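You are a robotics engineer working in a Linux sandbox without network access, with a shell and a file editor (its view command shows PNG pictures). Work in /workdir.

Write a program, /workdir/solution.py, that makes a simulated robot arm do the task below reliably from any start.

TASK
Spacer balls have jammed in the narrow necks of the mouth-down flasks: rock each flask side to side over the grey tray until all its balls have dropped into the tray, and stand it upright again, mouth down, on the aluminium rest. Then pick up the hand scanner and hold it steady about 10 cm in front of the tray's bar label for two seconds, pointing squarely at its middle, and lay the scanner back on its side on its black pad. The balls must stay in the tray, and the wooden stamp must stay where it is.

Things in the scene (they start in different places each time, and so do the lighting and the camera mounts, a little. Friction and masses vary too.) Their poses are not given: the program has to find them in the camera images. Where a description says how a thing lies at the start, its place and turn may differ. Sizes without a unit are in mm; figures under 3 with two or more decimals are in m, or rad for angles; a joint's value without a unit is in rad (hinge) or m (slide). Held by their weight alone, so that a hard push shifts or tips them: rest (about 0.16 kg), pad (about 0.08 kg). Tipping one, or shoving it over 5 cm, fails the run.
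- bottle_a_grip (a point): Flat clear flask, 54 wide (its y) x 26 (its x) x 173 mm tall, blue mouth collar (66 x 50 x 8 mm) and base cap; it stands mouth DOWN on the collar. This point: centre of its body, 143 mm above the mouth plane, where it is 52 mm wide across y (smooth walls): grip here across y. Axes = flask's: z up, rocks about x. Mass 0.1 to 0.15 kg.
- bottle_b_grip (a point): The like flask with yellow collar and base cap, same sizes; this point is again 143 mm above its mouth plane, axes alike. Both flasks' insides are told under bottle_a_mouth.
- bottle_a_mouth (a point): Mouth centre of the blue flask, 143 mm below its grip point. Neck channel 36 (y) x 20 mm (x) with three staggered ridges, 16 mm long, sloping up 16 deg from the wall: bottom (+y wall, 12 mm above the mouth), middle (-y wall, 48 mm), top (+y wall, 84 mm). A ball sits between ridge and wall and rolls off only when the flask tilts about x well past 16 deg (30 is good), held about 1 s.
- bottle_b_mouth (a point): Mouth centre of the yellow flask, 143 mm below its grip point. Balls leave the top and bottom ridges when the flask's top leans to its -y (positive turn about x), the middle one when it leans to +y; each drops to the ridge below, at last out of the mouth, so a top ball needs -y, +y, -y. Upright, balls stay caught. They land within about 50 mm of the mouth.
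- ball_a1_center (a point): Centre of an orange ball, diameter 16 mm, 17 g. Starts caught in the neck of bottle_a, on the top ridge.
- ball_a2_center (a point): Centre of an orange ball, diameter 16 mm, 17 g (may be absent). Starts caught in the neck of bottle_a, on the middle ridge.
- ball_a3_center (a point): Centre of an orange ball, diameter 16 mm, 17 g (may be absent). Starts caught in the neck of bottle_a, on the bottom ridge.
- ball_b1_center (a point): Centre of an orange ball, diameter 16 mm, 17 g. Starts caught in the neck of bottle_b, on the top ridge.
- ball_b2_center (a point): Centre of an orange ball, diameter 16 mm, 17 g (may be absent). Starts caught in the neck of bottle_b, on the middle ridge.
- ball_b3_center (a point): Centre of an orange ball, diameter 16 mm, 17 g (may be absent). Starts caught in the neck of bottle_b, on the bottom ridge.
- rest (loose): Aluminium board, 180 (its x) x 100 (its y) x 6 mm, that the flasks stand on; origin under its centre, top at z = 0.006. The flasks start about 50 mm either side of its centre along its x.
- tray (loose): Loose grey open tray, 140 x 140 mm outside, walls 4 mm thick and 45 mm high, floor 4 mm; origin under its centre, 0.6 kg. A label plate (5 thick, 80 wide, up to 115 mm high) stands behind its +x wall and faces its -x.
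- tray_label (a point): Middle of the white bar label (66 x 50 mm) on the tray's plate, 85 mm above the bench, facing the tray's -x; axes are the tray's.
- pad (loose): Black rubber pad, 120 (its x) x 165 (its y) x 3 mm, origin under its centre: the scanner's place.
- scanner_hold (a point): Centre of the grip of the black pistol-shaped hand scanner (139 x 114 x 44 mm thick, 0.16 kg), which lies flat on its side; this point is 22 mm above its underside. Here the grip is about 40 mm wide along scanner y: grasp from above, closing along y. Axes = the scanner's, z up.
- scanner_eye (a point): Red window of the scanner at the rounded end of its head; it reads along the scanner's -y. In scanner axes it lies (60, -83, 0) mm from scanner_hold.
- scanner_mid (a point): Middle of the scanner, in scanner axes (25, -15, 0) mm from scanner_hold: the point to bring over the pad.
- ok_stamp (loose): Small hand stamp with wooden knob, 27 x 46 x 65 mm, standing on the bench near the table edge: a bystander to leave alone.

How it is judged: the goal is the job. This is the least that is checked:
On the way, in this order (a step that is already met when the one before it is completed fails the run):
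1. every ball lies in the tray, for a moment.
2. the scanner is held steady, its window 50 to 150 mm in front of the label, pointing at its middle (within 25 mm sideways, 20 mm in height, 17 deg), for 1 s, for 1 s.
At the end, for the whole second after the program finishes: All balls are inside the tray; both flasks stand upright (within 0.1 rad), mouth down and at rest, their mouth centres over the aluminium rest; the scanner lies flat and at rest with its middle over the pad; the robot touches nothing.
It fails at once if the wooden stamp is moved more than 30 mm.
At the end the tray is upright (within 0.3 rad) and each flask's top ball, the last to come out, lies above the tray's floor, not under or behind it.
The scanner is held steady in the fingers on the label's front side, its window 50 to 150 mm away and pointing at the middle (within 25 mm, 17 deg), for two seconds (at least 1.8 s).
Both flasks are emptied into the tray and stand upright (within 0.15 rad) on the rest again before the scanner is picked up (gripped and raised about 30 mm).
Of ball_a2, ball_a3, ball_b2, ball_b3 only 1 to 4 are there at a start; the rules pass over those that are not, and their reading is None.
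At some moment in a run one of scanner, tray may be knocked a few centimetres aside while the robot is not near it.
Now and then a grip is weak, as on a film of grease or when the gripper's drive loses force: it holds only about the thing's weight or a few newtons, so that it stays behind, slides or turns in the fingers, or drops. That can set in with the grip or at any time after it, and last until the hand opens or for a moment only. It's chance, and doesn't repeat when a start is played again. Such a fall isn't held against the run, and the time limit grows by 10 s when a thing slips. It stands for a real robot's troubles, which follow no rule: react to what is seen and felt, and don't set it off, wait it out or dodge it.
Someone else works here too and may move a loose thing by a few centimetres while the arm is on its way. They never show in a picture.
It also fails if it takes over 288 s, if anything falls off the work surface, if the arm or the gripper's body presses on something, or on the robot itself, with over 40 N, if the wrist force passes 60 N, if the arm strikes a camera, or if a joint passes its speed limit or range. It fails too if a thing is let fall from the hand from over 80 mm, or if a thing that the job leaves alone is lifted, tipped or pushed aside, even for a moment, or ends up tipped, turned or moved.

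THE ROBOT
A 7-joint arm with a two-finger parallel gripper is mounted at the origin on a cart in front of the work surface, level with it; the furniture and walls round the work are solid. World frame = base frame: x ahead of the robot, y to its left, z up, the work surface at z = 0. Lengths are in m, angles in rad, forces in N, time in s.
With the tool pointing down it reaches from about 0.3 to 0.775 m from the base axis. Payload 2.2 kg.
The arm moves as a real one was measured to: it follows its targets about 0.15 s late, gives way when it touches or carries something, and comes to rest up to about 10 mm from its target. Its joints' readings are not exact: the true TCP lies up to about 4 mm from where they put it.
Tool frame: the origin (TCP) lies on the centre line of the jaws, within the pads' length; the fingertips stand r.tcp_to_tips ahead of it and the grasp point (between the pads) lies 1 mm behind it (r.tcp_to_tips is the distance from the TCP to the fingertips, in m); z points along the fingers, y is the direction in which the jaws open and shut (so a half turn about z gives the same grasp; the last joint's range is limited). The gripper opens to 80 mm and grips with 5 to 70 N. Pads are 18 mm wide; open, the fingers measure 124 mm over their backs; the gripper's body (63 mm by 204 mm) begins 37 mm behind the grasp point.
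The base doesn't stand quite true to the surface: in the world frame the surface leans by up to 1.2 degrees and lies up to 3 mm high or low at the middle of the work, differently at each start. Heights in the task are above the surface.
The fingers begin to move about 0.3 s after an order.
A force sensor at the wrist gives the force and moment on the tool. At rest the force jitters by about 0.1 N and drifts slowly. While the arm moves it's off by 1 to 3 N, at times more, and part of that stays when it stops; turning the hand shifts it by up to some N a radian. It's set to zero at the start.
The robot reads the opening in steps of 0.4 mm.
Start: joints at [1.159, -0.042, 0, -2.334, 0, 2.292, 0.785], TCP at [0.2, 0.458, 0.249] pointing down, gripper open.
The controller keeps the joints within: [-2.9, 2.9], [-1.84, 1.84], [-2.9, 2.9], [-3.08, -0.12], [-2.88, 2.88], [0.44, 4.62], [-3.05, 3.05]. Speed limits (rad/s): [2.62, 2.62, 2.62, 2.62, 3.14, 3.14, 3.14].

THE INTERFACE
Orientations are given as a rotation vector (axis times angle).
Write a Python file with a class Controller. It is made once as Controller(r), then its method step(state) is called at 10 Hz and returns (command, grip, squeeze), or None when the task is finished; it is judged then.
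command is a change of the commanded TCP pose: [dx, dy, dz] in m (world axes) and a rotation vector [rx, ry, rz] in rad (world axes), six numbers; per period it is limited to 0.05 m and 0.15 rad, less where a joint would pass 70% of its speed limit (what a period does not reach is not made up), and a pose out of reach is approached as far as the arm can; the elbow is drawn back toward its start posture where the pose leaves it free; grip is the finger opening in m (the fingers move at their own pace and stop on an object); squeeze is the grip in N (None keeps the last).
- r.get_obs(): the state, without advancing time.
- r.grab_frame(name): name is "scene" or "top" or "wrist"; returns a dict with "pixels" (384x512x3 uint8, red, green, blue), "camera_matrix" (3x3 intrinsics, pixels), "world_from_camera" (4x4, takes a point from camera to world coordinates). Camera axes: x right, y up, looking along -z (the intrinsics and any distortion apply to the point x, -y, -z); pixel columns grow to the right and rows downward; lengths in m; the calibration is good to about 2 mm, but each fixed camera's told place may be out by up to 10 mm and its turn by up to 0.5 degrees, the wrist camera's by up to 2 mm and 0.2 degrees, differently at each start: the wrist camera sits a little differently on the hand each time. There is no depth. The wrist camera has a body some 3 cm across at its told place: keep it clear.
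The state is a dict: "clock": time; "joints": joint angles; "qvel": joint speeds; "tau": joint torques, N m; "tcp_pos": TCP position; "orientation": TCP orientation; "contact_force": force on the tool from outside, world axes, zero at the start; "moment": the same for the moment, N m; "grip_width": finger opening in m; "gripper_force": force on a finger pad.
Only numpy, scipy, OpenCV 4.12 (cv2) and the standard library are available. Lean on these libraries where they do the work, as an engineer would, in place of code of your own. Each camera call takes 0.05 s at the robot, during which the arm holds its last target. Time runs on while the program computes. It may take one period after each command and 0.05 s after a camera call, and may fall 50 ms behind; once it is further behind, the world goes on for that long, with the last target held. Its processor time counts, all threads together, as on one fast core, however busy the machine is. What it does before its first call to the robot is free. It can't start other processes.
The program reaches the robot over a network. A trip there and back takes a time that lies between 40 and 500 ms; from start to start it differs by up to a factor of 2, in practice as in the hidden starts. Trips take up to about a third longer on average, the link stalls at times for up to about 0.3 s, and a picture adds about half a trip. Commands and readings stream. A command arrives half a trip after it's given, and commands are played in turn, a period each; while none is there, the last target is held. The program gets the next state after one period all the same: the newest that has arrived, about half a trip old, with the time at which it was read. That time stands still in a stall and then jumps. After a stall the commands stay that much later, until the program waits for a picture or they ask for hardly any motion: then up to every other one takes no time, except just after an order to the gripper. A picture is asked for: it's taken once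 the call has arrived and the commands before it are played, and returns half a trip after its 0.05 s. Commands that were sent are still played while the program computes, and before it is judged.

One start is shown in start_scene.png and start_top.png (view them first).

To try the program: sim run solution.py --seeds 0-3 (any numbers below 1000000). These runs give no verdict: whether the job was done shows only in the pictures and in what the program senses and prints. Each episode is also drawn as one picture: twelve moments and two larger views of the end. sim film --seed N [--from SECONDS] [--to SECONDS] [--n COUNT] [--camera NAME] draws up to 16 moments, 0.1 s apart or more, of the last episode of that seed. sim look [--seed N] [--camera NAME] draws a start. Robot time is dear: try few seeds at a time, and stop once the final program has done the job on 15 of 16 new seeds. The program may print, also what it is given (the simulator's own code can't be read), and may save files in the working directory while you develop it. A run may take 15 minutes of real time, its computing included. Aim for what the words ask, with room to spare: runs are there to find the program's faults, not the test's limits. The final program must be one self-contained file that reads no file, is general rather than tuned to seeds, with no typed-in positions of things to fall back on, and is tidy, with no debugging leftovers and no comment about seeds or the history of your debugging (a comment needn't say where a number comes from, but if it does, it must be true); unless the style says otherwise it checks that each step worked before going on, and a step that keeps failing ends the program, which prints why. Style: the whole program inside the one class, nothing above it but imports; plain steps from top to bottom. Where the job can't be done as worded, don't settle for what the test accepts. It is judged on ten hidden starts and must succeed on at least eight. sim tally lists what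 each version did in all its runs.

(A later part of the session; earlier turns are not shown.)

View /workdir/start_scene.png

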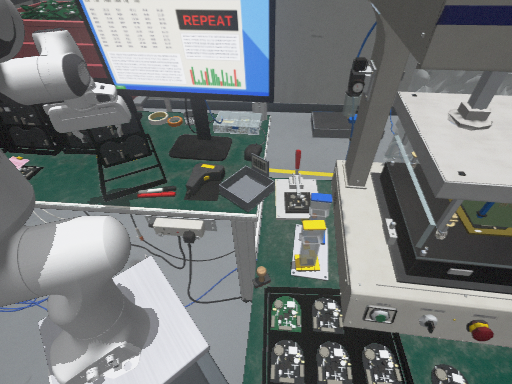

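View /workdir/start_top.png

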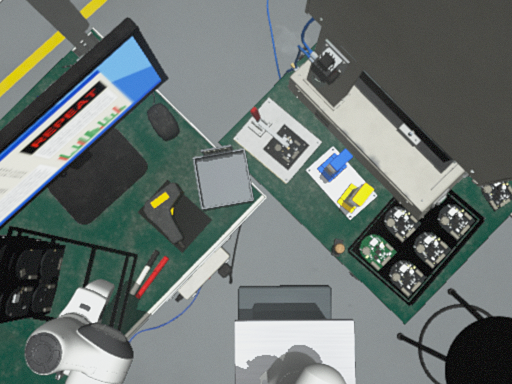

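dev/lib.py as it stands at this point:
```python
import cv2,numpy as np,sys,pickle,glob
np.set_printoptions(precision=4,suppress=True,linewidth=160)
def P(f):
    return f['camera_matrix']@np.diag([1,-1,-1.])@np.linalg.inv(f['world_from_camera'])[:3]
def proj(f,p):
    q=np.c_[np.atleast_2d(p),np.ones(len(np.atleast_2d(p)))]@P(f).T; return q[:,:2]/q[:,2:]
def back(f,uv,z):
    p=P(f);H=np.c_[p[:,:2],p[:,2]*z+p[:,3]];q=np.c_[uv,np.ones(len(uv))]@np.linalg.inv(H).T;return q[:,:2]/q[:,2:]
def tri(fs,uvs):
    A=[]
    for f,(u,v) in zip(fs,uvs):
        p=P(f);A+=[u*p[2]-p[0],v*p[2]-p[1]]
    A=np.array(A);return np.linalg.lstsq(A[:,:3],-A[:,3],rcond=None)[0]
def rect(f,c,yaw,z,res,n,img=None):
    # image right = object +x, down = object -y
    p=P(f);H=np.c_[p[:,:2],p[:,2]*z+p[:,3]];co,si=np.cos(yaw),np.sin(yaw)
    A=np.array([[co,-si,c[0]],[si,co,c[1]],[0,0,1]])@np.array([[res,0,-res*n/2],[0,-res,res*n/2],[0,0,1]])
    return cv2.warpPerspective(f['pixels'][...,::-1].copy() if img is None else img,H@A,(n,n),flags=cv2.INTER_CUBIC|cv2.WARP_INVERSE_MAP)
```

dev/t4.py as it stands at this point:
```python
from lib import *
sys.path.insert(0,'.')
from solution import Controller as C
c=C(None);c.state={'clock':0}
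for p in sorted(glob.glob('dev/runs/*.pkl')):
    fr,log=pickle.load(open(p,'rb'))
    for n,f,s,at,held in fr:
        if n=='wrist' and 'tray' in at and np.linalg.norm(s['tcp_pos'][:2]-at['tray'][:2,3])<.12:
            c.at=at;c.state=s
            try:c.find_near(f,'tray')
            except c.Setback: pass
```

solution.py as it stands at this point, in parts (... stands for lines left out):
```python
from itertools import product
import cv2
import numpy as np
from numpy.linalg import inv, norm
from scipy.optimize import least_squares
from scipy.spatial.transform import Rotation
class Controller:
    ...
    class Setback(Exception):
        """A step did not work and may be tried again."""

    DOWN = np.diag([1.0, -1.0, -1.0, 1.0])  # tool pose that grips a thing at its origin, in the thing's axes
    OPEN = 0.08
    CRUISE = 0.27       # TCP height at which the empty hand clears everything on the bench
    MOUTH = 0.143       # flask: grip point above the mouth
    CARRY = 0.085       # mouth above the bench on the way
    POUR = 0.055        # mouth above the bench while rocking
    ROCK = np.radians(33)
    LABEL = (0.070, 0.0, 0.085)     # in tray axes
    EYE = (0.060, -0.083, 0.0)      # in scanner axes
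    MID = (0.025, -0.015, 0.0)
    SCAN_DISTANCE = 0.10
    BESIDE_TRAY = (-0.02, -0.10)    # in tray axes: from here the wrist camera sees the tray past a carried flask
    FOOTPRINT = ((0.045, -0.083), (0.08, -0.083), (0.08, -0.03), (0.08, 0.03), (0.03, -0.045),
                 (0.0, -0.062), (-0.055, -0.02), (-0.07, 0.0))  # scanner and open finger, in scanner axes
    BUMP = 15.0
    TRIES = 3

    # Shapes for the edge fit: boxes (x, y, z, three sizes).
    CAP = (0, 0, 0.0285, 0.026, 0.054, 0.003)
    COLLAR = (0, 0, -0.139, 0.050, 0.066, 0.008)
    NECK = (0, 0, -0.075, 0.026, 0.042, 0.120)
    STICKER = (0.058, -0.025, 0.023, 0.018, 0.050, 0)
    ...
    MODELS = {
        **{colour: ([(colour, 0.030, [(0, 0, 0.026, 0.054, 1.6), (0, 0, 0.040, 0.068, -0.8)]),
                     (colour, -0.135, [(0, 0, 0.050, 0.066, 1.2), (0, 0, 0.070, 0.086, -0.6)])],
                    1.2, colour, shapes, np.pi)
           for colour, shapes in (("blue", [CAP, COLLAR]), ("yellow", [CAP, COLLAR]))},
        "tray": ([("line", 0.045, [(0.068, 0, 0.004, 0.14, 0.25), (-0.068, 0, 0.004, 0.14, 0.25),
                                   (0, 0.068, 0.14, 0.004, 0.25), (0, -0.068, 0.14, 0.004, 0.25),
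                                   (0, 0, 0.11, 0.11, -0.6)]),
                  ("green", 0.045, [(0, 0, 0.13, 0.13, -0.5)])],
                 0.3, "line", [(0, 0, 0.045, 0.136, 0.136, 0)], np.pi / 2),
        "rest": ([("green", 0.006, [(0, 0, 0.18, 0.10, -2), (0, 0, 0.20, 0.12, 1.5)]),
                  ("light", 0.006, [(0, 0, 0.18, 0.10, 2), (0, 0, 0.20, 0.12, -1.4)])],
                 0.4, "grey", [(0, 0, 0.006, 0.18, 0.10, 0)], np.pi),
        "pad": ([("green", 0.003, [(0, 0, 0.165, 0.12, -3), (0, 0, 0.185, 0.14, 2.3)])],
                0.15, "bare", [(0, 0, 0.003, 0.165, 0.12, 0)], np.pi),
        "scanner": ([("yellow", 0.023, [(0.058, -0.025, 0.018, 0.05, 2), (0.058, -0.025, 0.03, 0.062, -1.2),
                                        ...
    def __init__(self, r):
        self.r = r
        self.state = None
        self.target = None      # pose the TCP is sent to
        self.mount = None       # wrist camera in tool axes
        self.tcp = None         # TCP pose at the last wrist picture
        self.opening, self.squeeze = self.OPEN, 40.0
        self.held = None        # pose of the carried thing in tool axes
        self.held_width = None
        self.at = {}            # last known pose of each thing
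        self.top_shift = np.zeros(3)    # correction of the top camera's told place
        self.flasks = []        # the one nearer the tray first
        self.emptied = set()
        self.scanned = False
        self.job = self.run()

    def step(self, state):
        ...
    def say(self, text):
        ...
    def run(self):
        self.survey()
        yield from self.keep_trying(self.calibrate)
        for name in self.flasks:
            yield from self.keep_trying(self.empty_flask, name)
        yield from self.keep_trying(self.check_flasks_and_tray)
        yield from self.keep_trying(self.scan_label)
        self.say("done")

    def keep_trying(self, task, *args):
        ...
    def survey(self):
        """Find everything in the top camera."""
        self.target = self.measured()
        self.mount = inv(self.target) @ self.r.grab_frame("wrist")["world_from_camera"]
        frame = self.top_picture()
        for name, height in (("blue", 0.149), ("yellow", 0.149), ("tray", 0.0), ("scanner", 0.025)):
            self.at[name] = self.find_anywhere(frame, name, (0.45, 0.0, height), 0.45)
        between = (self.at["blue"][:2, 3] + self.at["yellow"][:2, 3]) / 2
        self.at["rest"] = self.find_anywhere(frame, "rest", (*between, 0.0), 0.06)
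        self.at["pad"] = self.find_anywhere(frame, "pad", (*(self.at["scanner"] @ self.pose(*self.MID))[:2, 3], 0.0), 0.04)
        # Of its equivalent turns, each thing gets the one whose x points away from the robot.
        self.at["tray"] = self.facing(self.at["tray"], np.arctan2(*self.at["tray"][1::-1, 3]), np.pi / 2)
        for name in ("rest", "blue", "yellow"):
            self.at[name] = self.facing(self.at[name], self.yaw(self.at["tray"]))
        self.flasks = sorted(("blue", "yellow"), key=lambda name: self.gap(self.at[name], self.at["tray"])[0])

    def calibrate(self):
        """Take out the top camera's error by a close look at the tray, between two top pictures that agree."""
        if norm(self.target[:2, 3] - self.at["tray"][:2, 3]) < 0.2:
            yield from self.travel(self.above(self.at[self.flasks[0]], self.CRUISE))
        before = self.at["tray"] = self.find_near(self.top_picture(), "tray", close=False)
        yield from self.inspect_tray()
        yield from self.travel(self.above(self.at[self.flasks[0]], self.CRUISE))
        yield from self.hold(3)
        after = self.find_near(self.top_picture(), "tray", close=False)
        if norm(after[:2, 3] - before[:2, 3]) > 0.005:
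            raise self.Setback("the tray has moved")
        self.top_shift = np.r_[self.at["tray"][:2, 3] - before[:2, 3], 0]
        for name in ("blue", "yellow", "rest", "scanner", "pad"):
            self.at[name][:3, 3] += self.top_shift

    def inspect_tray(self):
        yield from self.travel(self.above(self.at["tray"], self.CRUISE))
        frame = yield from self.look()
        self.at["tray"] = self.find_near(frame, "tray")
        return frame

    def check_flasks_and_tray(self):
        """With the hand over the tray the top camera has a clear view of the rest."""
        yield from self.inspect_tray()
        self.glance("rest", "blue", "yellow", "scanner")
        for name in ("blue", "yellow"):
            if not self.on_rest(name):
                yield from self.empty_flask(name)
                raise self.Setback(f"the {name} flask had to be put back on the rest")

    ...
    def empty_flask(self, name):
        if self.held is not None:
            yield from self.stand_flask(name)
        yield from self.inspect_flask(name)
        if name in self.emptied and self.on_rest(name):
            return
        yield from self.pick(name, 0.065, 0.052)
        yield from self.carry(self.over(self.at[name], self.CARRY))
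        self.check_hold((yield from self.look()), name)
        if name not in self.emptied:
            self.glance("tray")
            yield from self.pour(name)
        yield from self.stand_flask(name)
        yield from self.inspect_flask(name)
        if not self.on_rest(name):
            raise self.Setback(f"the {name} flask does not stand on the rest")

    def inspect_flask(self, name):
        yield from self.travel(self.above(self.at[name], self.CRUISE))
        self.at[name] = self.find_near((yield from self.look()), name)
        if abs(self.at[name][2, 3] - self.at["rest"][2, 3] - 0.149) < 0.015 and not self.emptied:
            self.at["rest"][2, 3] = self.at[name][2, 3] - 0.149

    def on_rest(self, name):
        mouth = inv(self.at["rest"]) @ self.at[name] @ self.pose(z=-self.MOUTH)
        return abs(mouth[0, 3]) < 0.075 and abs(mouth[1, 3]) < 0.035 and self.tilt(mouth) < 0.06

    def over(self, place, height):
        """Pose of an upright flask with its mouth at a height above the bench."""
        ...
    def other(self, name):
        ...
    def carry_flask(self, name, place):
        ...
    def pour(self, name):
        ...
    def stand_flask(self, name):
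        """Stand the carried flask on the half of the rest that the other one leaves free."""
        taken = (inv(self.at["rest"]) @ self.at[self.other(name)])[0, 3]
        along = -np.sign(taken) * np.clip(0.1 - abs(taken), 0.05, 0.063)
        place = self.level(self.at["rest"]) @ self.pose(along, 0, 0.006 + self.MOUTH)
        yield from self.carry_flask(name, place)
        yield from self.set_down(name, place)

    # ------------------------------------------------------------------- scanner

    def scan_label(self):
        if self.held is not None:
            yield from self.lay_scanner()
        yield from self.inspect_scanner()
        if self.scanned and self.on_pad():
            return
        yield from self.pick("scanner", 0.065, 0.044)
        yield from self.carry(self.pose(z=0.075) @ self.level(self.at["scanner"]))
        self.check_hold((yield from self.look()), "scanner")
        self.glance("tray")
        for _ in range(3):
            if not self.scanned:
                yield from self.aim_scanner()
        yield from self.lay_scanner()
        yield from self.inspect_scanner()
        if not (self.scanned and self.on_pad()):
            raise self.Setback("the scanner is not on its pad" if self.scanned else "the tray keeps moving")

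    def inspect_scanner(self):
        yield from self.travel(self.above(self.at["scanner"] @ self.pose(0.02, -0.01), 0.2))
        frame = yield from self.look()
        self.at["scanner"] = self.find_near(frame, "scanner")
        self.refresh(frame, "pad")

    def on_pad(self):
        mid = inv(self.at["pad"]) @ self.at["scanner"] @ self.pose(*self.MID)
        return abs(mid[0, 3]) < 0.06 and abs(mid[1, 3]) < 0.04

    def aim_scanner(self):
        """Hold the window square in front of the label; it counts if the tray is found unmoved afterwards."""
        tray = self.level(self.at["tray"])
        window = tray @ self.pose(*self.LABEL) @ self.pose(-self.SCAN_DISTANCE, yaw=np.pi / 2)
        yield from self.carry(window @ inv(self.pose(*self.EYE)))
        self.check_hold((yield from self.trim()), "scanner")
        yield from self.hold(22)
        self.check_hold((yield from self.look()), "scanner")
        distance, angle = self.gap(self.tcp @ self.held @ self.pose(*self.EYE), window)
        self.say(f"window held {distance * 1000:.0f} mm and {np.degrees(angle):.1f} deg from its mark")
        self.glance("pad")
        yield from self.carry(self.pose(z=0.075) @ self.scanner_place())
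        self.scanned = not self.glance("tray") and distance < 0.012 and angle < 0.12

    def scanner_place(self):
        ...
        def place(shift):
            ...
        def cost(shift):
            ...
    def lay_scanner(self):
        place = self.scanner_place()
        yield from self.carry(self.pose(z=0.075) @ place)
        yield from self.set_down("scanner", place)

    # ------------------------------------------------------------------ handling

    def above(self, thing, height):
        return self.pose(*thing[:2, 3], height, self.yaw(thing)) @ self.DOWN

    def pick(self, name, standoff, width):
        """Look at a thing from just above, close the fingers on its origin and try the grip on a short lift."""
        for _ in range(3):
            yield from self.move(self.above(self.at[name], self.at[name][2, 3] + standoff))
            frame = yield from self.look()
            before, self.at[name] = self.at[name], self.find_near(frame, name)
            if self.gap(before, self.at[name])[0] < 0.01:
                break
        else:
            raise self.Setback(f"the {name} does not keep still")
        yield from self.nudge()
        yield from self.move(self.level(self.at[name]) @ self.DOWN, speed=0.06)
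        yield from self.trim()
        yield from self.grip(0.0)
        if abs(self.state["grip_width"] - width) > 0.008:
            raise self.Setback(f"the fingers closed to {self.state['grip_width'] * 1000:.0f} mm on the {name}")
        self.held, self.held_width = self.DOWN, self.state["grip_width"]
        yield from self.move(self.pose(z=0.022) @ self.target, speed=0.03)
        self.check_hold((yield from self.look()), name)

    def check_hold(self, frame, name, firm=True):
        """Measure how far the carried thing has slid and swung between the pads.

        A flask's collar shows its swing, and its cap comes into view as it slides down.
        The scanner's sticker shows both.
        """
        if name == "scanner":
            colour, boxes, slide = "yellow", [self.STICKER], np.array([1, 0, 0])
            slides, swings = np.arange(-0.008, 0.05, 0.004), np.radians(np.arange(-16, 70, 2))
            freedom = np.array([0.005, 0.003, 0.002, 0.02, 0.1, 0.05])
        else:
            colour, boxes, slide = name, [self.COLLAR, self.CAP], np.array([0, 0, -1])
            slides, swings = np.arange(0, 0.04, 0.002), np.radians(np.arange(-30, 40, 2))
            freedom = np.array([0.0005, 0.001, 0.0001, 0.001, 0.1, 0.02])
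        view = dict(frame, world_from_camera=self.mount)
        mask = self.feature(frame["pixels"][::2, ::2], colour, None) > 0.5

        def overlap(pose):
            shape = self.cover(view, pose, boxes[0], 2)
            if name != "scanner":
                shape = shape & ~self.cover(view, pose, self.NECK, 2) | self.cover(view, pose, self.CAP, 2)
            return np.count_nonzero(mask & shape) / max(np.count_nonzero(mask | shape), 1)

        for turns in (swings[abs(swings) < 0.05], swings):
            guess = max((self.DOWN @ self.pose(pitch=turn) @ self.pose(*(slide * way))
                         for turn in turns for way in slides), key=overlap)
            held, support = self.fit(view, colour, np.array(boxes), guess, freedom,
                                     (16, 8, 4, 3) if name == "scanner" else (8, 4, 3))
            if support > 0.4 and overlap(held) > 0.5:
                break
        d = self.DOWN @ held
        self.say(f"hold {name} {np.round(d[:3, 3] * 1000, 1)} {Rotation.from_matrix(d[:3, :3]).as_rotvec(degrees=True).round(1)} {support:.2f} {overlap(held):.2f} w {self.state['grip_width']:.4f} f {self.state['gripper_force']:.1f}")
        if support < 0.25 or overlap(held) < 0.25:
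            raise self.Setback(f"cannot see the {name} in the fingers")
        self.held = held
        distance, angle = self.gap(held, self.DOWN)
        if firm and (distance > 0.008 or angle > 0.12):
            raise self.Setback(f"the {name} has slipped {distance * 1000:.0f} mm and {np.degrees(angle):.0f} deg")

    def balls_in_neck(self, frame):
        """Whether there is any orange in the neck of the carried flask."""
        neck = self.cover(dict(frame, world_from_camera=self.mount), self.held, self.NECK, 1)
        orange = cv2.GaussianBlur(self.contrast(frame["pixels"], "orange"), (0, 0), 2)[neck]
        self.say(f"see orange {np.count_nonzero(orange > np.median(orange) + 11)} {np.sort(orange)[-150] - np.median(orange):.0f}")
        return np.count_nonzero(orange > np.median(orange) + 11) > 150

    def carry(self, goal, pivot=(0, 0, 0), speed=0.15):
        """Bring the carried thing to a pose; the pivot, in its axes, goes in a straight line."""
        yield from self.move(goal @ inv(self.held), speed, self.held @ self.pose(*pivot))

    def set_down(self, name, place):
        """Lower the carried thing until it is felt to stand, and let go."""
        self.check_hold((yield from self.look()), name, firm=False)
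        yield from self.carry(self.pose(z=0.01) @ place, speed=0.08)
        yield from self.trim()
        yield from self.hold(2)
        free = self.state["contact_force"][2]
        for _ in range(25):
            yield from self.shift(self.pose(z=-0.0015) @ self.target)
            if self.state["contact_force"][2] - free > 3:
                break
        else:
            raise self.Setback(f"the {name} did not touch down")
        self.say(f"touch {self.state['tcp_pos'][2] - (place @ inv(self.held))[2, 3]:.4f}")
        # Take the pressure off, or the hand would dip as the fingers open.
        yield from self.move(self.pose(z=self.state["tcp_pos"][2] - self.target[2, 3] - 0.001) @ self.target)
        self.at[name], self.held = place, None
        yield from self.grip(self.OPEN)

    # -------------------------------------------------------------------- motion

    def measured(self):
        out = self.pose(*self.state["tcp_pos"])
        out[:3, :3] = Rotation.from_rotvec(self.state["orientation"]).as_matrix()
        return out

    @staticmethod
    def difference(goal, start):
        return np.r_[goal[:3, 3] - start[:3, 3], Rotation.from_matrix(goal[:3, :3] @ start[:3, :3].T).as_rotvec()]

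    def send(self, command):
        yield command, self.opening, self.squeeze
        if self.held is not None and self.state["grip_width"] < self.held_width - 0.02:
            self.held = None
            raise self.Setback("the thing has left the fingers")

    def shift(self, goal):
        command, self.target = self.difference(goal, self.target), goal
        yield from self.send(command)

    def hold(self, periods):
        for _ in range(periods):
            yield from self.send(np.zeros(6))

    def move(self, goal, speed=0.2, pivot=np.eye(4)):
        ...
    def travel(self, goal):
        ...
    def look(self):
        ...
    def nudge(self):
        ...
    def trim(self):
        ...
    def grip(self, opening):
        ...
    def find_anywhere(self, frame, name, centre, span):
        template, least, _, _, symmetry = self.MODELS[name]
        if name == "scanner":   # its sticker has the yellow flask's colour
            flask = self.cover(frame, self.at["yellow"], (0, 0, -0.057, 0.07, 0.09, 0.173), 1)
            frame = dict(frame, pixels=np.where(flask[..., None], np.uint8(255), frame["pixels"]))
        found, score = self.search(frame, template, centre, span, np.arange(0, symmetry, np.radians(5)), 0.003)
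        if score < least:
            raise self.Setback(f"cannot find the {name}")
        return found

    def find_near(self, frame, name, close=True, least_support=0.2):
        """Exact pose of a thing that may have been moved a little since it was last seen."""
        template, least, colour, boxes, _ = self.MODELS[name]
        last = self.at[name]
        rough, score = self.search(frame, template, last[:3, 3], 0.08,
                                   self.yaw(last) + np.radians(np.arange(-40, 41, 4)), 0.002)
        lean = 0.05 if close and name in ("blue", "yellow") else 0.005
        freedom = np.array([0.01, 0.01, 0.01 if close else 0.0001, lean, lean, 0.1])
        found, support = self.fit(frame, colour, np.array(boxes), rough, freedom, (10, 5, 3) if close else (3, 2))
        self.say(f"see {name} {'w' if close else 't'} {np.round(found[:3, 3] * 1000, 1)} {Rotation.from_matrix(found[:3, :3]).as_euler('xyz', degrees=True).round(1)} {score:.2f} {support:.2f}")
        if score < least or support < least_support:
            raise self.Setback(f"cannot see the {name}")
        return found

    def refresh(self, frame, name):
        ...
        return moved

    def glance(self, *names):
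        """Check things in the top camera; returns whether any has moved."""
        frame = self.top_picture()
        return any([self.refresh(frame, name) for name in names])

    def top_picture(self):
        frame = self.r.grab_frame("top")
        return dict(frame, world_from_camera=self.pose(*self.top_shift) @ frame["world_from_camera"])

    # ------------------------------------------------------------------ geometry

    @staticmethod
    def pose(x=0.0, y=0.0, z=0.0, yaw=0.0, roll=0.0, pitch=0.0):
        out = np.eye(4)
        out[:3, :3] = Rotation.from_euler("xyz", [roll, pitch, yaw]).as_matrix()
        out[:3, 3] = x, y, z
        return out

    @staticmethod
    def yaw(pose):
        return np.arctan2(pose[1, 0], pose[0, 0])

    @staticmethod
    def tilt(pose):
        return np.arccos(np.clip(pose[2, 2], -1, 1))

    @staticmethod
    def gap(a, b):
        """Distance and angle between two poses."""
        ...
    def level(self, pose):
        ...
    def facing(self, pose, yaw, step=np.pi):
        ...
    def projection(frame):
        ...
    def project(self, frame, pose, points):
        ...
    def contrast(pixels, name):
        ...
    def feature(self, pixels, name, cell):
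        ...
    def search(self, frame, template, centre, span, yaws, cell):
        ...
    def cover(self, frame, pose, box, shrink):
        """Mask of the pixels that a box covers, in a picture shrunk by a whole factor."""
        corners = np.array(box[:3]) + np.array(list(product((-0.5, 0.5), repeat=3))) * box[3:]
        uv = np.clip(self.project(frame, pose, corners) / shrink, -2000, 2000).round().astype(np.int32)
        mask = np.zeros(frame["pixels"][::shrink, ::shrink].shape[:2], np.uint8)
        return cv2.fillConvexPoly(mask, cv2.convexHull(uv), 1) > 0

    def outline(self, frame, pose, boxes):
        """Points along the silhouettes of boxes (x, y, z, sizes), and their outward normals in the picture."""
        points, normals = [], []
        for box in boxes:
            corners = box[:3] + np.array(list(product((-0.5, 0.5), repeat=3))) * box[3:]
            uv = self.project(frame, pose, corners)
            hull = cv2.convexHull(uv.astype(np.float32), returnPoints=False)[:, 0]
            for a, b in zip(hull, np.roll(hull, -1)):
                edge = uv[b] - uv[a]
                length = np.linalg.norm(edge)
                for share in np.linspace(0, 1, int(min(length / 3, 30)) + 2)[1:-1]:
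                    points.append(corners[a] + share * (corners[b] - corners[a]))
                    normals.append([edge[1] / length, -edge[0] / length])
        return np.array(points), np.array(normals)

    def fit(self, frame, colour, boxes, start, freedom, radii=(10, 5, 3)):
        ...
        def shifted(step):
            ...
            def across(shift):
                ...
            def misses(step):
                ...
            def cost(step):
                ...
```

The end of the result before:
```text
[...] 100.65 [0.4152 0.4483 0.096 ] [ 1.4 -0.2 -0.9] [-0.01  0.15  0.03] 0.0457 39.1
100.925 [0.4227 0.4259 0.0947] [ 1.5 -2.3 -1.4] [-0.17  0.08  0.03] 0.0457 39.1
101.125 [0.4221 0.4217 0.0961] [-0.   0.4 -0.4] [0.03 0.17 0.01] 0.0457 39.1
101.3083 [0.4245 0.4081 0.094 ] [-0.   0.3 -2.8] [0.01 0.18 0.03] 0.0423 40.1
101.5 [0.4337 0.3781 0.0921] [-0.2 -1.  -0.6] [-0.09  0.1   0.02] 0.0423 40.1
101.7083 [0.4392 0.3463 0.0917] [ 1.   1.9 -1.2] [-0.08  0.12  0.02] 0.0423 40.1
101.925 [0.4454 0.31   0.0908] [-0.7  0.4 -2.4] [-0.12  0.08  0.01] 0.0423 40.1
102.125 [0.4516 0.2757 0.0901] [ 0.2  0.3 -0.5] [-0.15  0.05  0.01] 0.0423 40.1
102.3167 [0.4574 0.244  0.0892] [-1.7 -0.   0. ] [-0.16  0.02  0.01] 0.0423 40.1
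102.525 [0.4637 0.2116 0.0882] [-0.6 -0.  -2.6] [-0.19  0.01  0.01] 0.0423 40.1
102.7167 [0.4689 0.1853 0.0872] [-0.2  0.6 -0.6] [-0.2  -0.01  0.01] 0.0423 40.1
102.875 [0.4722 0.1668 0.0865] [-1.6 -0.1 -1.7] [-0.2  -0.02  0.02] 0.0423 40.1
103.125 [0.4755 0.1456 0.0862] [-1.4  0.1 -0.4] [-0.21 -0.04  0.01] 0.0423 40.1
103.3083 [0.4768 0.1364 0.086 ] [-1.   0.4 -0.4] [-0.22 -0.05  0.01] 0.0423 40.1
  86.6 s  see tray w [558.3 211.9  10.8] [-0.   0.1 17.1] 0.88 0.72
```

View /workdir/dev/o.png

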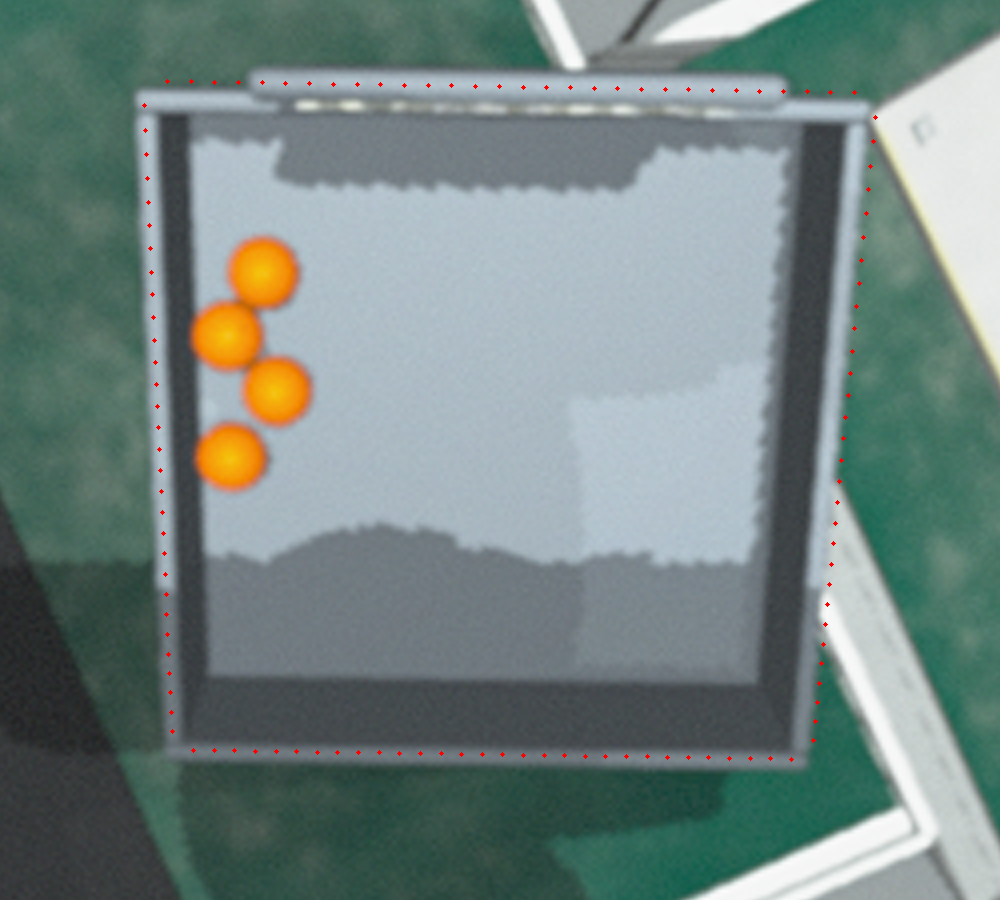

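```bash
cd /workdir; cat > dev/e6.py <<'E'
exec(open('dev/ed.py').read())
rep('''0.3, "line", [(0, 0, 0.045, 0.136, 0.136, 0)], np.pi / 2),''','''0.3, "line", [(-0.068, 0, 0.045, 0, 0.136, 0), (0, 0.068, 0.045, 0.136, 0, 0),
                               (0, -0.068, 0.045, 0.136, 0, 0)], np.pi / 2),''')
rep("POUR = 0.055 ","POUR = 0.046 ")
rep("TRIES = 3","TRIES = 5")
rep("    BUMP = 15.0\n","    SQUEEZE, TIGHT_SQUEEZE = 40.0, 70.0\n    BUMP = 15.0\n")
rep("self.OPEN, 40.0","self.OPEN, self.SQUEEZE")
rep("        self.held_width = None\n","        self.held_name = self.held_width = None\n")
rep("        self.emptied = set()\n","        self.balls = {}         # how many balls each flask had\n        self.emptied = set()\n")
rep('''        for name in ("blue", "yellow", "rest", "scanner", "pad"):
            self.at[name][:3, 3] += self.top_shift
''','''        for name in ("blue", "yellow", "rest", "scanner", "pad"):
            self.at[name][:3, 3] += self.top_shift
        self.at["pad"][2, 3] = self.at["tray"][2, 3]
''')
s=s.replace('"tray", close=False)','"tray", keep_height=True)')
between("    def inspect_tray","    def on_rest",'''    def check_emptying(self):
        """From over the tray: count its balls, and see in the top camera that both flasks are on the rest."""
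        frame = yield from self.inspect("tray")
        count = self.balls_in_tray(frame)
        self.say(f"{count} of {sum(self.balls.values())} balls are in the tray")
        if count < sum(self.balls.values()):
            raise self.Setback("a ball is missing from the tray")
        self.glance("rest", "blue", "yellow", "scanner")
        for name in self.flasks:
            if not self.on_rest(name):
                yield from self.keep_trying(self.empty_flask, name)
                raise self.Setback(f"the {name} flask had to be put back on the rest")

    # -------------------------------------------------------------------- flasks

    def empty_flask(self, name):
        if self.held is not None:
            yield from self.park_flask(name)
        yield from self.inspect(name)
        if not self.balls and self.on_rest(name):
            self.at["rest"][2, 3] = self.at[name][2, 3] - self.MOUTH - 0.006
        if name in self.emptied and self.on_rest(name):
            return
        yield from self.pick(name, 0.052)
        yield from self.carry(self.over(self.at[name], self.CARRY))
        frame = yield from self.look()
        self.check_hold(frame)
        if name not in self.emptied:
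            self.balls.setdefault(name, self.balls_in_neck(frame))
            yield from self.bring_over_tray(name)
            yield from self.rock(name)
        self.glance_from_afar("rest", self.other(name))
        yield from self.stand_on_rest(name)
        yield from self.inspect(name)
        if not self.on_rest(name):
            raise self.Setback(f"the {name} flask does not stand on the rest")
        self.say(f"the {name} flask is empty and back on the rest")

''')
rep("self.keep_trying(self.check_flasks_and_tray)","self.keep_trying(self.check_emptying)")
rep("        yield from self.inspect_tray()\n        yield from self.travel","        yield from self.inspect(\"tray\")\n        yield from self.travel")
between("    def pour(","    # ------------------------------------------------------------------- scanner",'''    def bring_over_tray(self, name):
        self.glance_from_afar("tray")
        yield from self.carry_flask(name, self.at["tray"] @ self.pose(*self.BESIDE_TRAY))
        for _ in range(4):
            frame = yield from self.look()
            self.check_hold(frame)
            self.at["tray"] = self.find_near(frame, "tray")
            middle = self.over(self.at["tray"], self.CARRY - 0.01)
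            if self.gap(self.target @ self.held, middle)[0] < 0.012:
                return
            yield from self.carry(middle)
        raise self.Setback("cannot bring the flask over the tray")

    def rock(self, name):
        """Rock the flask about its mouth, low over the middle of the tray, until its neck is empty."""
        for turn, lean in enumerate((0, 1, -1, 1, -1, 1, -1)):
            mouth = self.level(self.at["tray"]) @ self.pose(z=self.POUR, roll=lean * self.ROCK)
            yield from self.carry(mouth @ self.pose(z=self.MOUTH), pivot=(0, 0, -self.MOUTH))
            yield from self.hold(9 if lean else 0)
            frame = yield from self.look()
            self.check_hold(frame)
            self.refresh(frame, "tray", 0.45)
            if turn >= 3 and not self.balls_in_neck(frame):
                break
        yield from self.carry(self.over(self.at["tray"], self.CARRY), pivot=(0, 0, -self.MOUTH))
        yield from self.carry(self.over(self.at["tray"] @ self.pose(*self.BESIDE_TRAY), self.CARRY))
        frame = yield from self.look()
        self.check_hold(frame)
        if self.balls_in_neck(frame):
            raise self.Setback(f"a ball is still in the {name} flask")
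        self.emptied.add(name)

    def stand_on_rest(self, name):
        """Stand the carried flask on the half of the rest that the other one leaves free."""
        taken = (inv(self.at["rest"]) @ self.at[self.other(name)])[0, 3]
        along = -np.sign(taken) * np.clip(0.1 - abs(taken), 0.05, 0.063)
        place = self.level(self.at["rest"]) @ self.pose(along, 0, 0.006 + self.MOUTH)
        if self.gap(self.target @ self.held, place)[0] > 0.05:
            yield from self.carry_flask(name, place)
        yield from self.set_down(place)

    def park_flask(self, name):
        """Stand a badly held flask where it has least far to go: on the rest, or on the tray's floor."""
        mouth = self.target @ self.held @ self.pose(z=-self.MOUTH)
        in_tray = abs((inv(self.at["tray"]) @ mouth)[:2, 3]).max()
        if in_tray > 0.13:
            yield from self.stand_on_rest(name)
            return
        # The balls leave toward the tray's +y; if one is underfoot all the same, the next try takes another spot.
        self.parking.append(self.parking.pop(0))
        place = self.level(self.at["tray"]) @ self.pose(*self.parking[-1], 0.004 + self.MOUTH)
        height = self.CARRY if in_tray > 0.04 else 0.035
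        yield from self.carry(self.over(place, height), pivot=(0, 0, -self.MOUTH))
        yield from self.set_down(place)

    def balls_in_neck(self, frame):
        neck = self.cover(dict(frame, world_from_camera=self.mount), self.held, self.NECK, 1)
        orange = cv2.GaussianBlur(self.contrast(frame["pixels"], "orange"), (0, 0), 2)
        count = self.count_discs(neck & (orange > np.median(orange[neck]) + 10), 17, 0.25)
        self.say(f"see orange {count}")
        return count

    def balls_in_tray(self, frame):
        inside = self.cover(frame, self.at["tray"], (0, 0, 0.024, 0.132, 0.132, 0.042), 1)
        distance = norm(frame["world_from_camera"][:3, 3] - self.at["tray"][:3, 3]) - 0.012
        return self.count_discs(inside & (self.feature(frame["pixels"], "orange", None) > 0.1),
                                frame["camera_matrix"][0, 0] * 0.008 / distance, 0.25)

''')
rep("        self.scanned = False\n","        self.parking = [(0.0, -0.022), (-0.03, -0.022), (0.025, -0.022), (-0.03, 0.022), (0.025, 0.022)]\n        self.scanned = False\n")
between("    def scan_label","    def on_pad",'''    def scan_label(self):
        if self.held is not None:
            yield from self.lay_scanner()
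        self.refresh((yield from self.inspect("scanner")), "pad")
        if self.scanned and self.on_pad():
            return
        yield from self.pick("scanner", 0.044)
        yield from self.carry(self.pose(z=0.075) @ self.level(self.at["scanner"]))
        self.check_hold((yield from self.look()))
        self.glance("tray")
        for _ in range(3):
            if not self.scanned:
                yield from self.aim_scanner()
        yield from self.lay_scanner()
        self.refresh((yield from self.inspect("scanner")), "pad")
        if not self.scanned:
            raise self.Setback("cannot hold the scanner in front of the label")
        if not self.on_pad():
            raise self.Setback("the scanner does not lie on its pad")

''')
rep("return abs(mid[0, 3]) < 0.06 and abs(mid[1, 3]) < 0.04","return abs(mid[0, 3]) < 0.06 and abs(mid[1, 3]) < 0.04 and self.tilt(mid) < 0.08")
rep('self.check_hold((yield from self.trim()), "scanner")','self.check_hold((yield from self.trim()))')
rep('''        self.check_hold((yield from self.look()), "scanner")
        distance''','''        self.check_hold((yield from self.look()))
        distance''')
rep('self.set_down("scanner", place)','self.set_down(place)')
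rep('''        yield from self.carry(self.pose(z=0.075) @ place)
''','''        if self.gap(self.target @ self.held, place)[0] > 0.03:
            here = self.target @ self.held
            yield from self.carry(self.pose(*here[:2, 3], max(here[2, 3], place[2, 3] + 0.07), self.yaw(here)))
            yield from self.carry(self.pose(z=0.075) @ place)
''')
rep("def pick(self, name, standoff, width):","def pick(self, name, width):")
rep("+ standoff))","+ 0.065))")
rep('''        self.held, self.held_width = self.DOWN, self.state["grip_width"]''','''        self.held, self.held_name, self.held_width = self.DOWN, name, self.state["grip_width"]''')
rep("        self.check_hold((yield from self.look()), name)\n\n    def check_hold(self, frame, name, firm=True):","        self.check_hold((yield from self.look()))\n\n    def check_hold(self, frame, firm=True):")
rep('''        if name == "scanner":
            colour, boxes''','''        name = self.held_name
        if name == "scanner":
            colour, boxes''')
between("        if firm and (distance","    def carry(self",'''        if firm and (distance > 0.008 or angle > 0.12):
            self.squeeze = self.TIGHT_SQUEEZE
            raise self.Setback(f"the {name} has slipped {distance * 1000:.0f} mm and {np.degrees(angle):.0f} deg")
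        if firm and self.state["gripper_force"] < 0.4 * self.SQUEEZE:
            self.squeeze = self.TIGHT_SQUEEZE
            raise self.Setback(f"the grip on the {name} has gone slack")

''')
rep("def set_down(self, name, place):","def set_down(self, place):")
rep('''        self.check_hold((yield from self.look()), name, firm=False)
        yield from self.carry(self.pose(z=0.01) @ place, speed=0.08)''','''        name = self.held_name
        self.check_hold((yield from self.look()), firm=False)
        yield from self.carry(self.pose(z=0.012) @ place, speed=0.06)''')
rep('''        yield from self.trim()
        yield from self.hold(2)
        free''','''        self.check_hold((yield from self.trim()), firm=False)
        yield from self.hold(2)
        free''')
rep('''        self.at[name], self.held = place, None
''','''        self.at[name], self.held, self.squeeze = place, None, self.SQUEEZE
''')
rep('''            self.held = None
            raise self.Setback("the thing has left the fingers")''','''            name, self.held, self.squeeze = self.held_name, None, self.SQUEEZE
            self.at[name] = self.pose(*self.state["tcp_pos"][:2], self.at[name][2, 3], self.yaw(self.measured()))
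            raise self.Setback(f"the {name} has left the fingers")''')
between("    def find_near","    def top_picture",'''    def find_near(self, frame, name, keep_height=False, least_support=0.2):
        """Exact pose of a thing that may have been moved a little since it was last seen."""
        template, least, colour, boxes, _ = self.MODELS[name]
        last, far = self.at[name], frame["world_from_camera"][2, 3] > 1
        rough, score = self.search(frame, template, last[:3, 3], 0.11 if far else 0.08,
                                   self.yaw(last) + np.radians(np.arange(-40, 41, 4)), 0.002)
        # The scanner is first taken to lie flat; it may also lean on something.
        for lean in (0.005,) if keep_height else {"scanner": (0.005, 0.3), "tray": (0.005,)}.get(name, (0.05,)):
            freedom = np.array([0.01, 0.01, 0.0001 if keep_height else 0.01, lean, lean, 0.1])
            found, support = self.fit(frame, colour, np.array(boxes), rough, freedom, (3, 2) if far else (10, 5, 3))
            if support > 0.8:
                break
        self.say(f"see {name} {'t' if far else 'w'} {np.round(found[:3, 3] * 1000, 1)} {Rotation.from_matrix(found[:3, :3]).as_euler('xyz', degrees=True).round(1)} {score:.2f} {support:.2f}")
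        if score < least or support < least_support:
            raise self.Setback(f"cannot see the {name}")
        return found

    def inspect(self, name):
        """Measure a thing with the wrist camera from above; if it is not there, seek it in the top camera."""
        for last_try in (False, True):
            if name == "scanner":
                yield from self.travel(self.above(self.at[name] @ self.pose(0.02, -0.01), 0.2))
            else:
                yield from self.travel(self.above(self.at[name], self.CRUISE))
            frame = yield from self.look()
            try:
                self.at[name] = self.find_near(frame, name)
                return frame
            except self.Setback:
                if last_try:
                    raise
            yield from self.travel(self.home)
            last = self.at[name]
            found = self.find_anywhere(self.top_picture(), name, last[:3, 3], 0.3)
            self.at[name] = self.facing(found, self.yaw(last), self.MODELS[name][4])

    def refresh(self, frame, name, least_support=0.5):
        """Take over a thing's new place if it is plainly seen to have moved; returns whether it has."""
        try:
            found = self.find_near(frame, name, keep_height=True, least_support=least_support)
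        except self.Setback:
            return False
        distance, angle = self.gap(self.level(found), self.level(self.at[name]))
        moved = distance > 0.01 or angle > 0.1
        if moved:
            self.say(f"the {name} is {distance * 1000:.0f} mm and {np.degrees(angle):.0f} deg from where it was last seen")
            self.at[name] = found
        return moved

    def glance(self, *names):
        """Check things in the top camera, unless the hand hides them; returns whether any has moved."""
        frame = self.top_picture()
        return any([self.refresh(frame, name, 0.2 if name == "tray" else 0.5) for name in names
                    if norm(self.at[name][:2, 3] - self.target[:2, 3]) > 0.12])

''')
s=s.replace("glance_from_afar","glance")
rep('''        self.target = self.measured()
''','''        self.target = self.measured()
        self.home = self.above(self.target, self.CRUISE)
''')
rep("        self.mount = None ","        self.home = None        # over the start pose, out of the top camera's way\n        self.mount = None ")
between("    def outline","    def outline",'''    @staticmethod
    def count_discs(mask, radius, least_share):
        """How many discs of a radius it takes to cover the blobs of a mask."""
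        mask = mask.astype(np.float32)
        disc = cv2.getStructuringElement(cv2.MORPH_ELLIPSE, (2 * round(radius) + 1,) * 2).astype(np.float32)
        for count in range(8):
            _, share, _, centre = cv2.minMaxLoc(cv2.filter2D(mask, -1, disc / disc.sum()))
            if share < least_share:
                break
            cv2.circle(mask, centre, round(1.25 * radius), 0, -1)
        return count

''')
save()
E
python3 dev/e6.py; cat > dev/t6.py <<'E'
from lib import *
sys.path.insert(0,'.')
from solution import Controller as C
c=C(None);ims=[]
for p in sorted(glob.glob('dev/runs/*.pkl')):
    fr,log=pickle.load(open(p,'rb'));c.state=log[0][0];c.mount=np.linalg.inv(c.measured())@fr[0][1]['world_from_camera'];print(p[-10:],end=' ')
    c.say=lambda t:None;o=''
    for n,f,s,at,held in fr:
        if n!='wrist' or 'tray' not in at: continue
        c.at=at;c.held=held
        if held is not None and s['tcp_pos'][2]>.13 and s['grip_width']>.05: print(c.balls_in_neck(f),end='')
        elif held is None:print(' ',end='')
        if np.linalg.norm(s['tcp_pos'][:2]-at['tray'][:2,3])<.12 and s['tcp_pos'][2]>.15:
            c.say=lambda t:globals().__setitem__('last',t[-9:])
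            try:T=c.find_near(f,'tray');o+=' (%.0f %.0f %.0f %s)'%(*(T[:3,3]-at['tray'][:3,3]*[1,1,0])*1000,last)
            except c.Setback:o+=' X'+last
            if held is None and s['clock']>30: c.at['tray']=T;print('[%d]'%c.balls_in_tray(f),end='');ims.append(f['pixels'][40:260,150:400,::-1])
    print();print(o)
cv2.imwrite('dev/o.png',np.hstack(ims))
E
python3 dev/t6.py
```

View /workdir/dev/o.png

```text
812667.pkl     11111100000    22221100000  [3]     
 (-8 -6 1 0.88 0.91) (1 -1 1 0.71 0.76) (-4 -2 2 0.67 0.76) (15 -8 1 0.48 0.63) X0.40 0.11 (15 -8 1 0.48 0.62) (15 -9 2 0.65 0.78) (1 -0 1 0.79 0.77) (4 2 1 0.74 0.77) (-1 -1 1 0.48 0.57) (-3 -3 1 0.53 0.64) (-1 -1 1 0.49 0.56) (-2 -2 1 0.73 0.75) (-2 -1 0 0.87 0.86)
921167.pkl      33331100000    22221100000  [2]     
 (-5 -16 -1 0.46 0.81) (2 6 -2 0.43 0.81) (-0 -1 1 0.52 0.63) (-6 -3 -0 0.41 0.67) (-16 56 -5 0.69 0.57) (-16 66 -0 0.34 0.58) (-18 67 -3 0.58 0.54) X0.30 0.48 (-1 0 -1 0.65 0.70) (3 1 -2 0.67 0.84) (-1 -1 -1 0.42 0.51) (-0 2 2 0.46 0.59) (-1 -1 -1 0.40 0.57) (-0 -0 -0 0.60 0.68) (-0 -0 -2 0.51 0.84)
939746.pkl     3333110000    3333110000  [6]     
 (4 -1 3 0.75 0.86) (0 -0 1 0.65 0.64) (5 2 2 0.61 0.74) (-3 -1 1 0.36 0.54) (31 -80 3 0.38 0.28) (-3 -1 1 0.36 0.57) (-4 -2 1 0.60 0.64) (0 -0 1 0.68 0.67) (1 1 2 0.60 0.80) (0 1 1 0.39 0.63) (29 -64 2 0.49 0.30) (1 1 1 0.38 0.60) (8 -4 13 0.62 0.67) (0 0 2 0.74 0.90)
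997175.pkl      333311000000    33331100000  [6]     
 (9 -4 2 0.79 0.87) (-1 -0 -1 0.79 0.69) (10 4 1 0.60 0.70) (-7 -1 -0 0.43 0.71) (24 -54 -4 0.34 0.36) (-7 -1 -0 0.43 0.69) (-7 -2 0 0.69 0.73) (-7 -2 -0 0.78 0.74) (5 2 1 0.59 0.71) (-4 0 -1 0.41 0.70) (-2 -1 3 0.33 0.58) (-4 0 -0 0.39 0.72) (-4 -1 -0 0.69 0.75) (-2 -1 2 0.78 0.87)
683926.pkl      33331100000    11111100000  [4]          
 (2 1 5 0.77 0.92) (-1 -1 4 0.75 0.73) (1 0 4 0.68 0.86) (-0 -1 3 0.37 0.69) (-0 1 5 0.37 0.67) (-0 -1 3 0.34 0.73) (-1 0 3 0.73 0.75) (-1 -0 3 0.76 0.74) (6 2 4 0.74 0.74) (-6 -2 3 0.44 0.71) (-6 -0 6 0.44 0.67) (-6 -2 3 0.43 0.70) (-7 -2 3 0.68 0.72) (-5 -2 5 0.88 0.91)
114964.pkl     3333110000    333321000000  [6]     
 (-5 -4 5 0.62 0.64) (-1 -1 5 0.62 0.62) (3 1 4 0.68 0.77) (0 -1 5 0.38 0.57) (-1 -0 5 0.39 0.51) (-0 -1 5 0.37 0.57) (6 -4 15 0.57 0.60) (-1 -1 4 0.63 0.58) (3 -0 4 0.71 0.82) (-1 -1 5 0.44 0.57) (-1 -0 5 0.47 0.60) (-4 -3 5 0.42 0.51) (6 -4 15 0.59 0.58) (-1 -0 5 0.66 0.74)
957485.pkl     22221100000     11111100000  [3]     
 (2 3 1 0.83 0.96) (-0 -0 -1 0.77 0.69) (5 4 -1 0.68 0.79) (6 10 -1 0.50 0.62) (5 10 -1 0.52 0.63) (9 13 -1 0.48 0.52) (5 10 -2 0.74 0.73) (-2 -0 -3 0.75 0.69) (3 2 -1 0.75 0.83) (-3 -3 -1 0.46 0.74) (-4 -4 -1 0.49 0.72) (-3 -3 -1 0.45 0.74) (-4 -3 -2 0.68 0.66) (-3 -3 -1 0.72 1.00)
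333994.pkl     11111100000     222211000000  [3]     
 (-9 -6 -1 0.87 0.96) (-3 -1 -3 0.67 0.79) (3 1 -1 0.79 0.80) (-26 -12 -3 0.39 0.57) (-24 -11 2 0.39 0.44) (-26 -12 -3 0.41 0.54) (-50 9 -1 0.60 0.64) (-3 -1 -1 0.77 0.77) (4 2 -0 0.69 0.80) (-2 -0 -2 0.40 0.63) (-1 0 1 0.42 0.59) (-2 0 -2 0.37 0.60) (-1 -0 -1 0.76 0.77) (-0 -0 -0 0.80 0.87)
```

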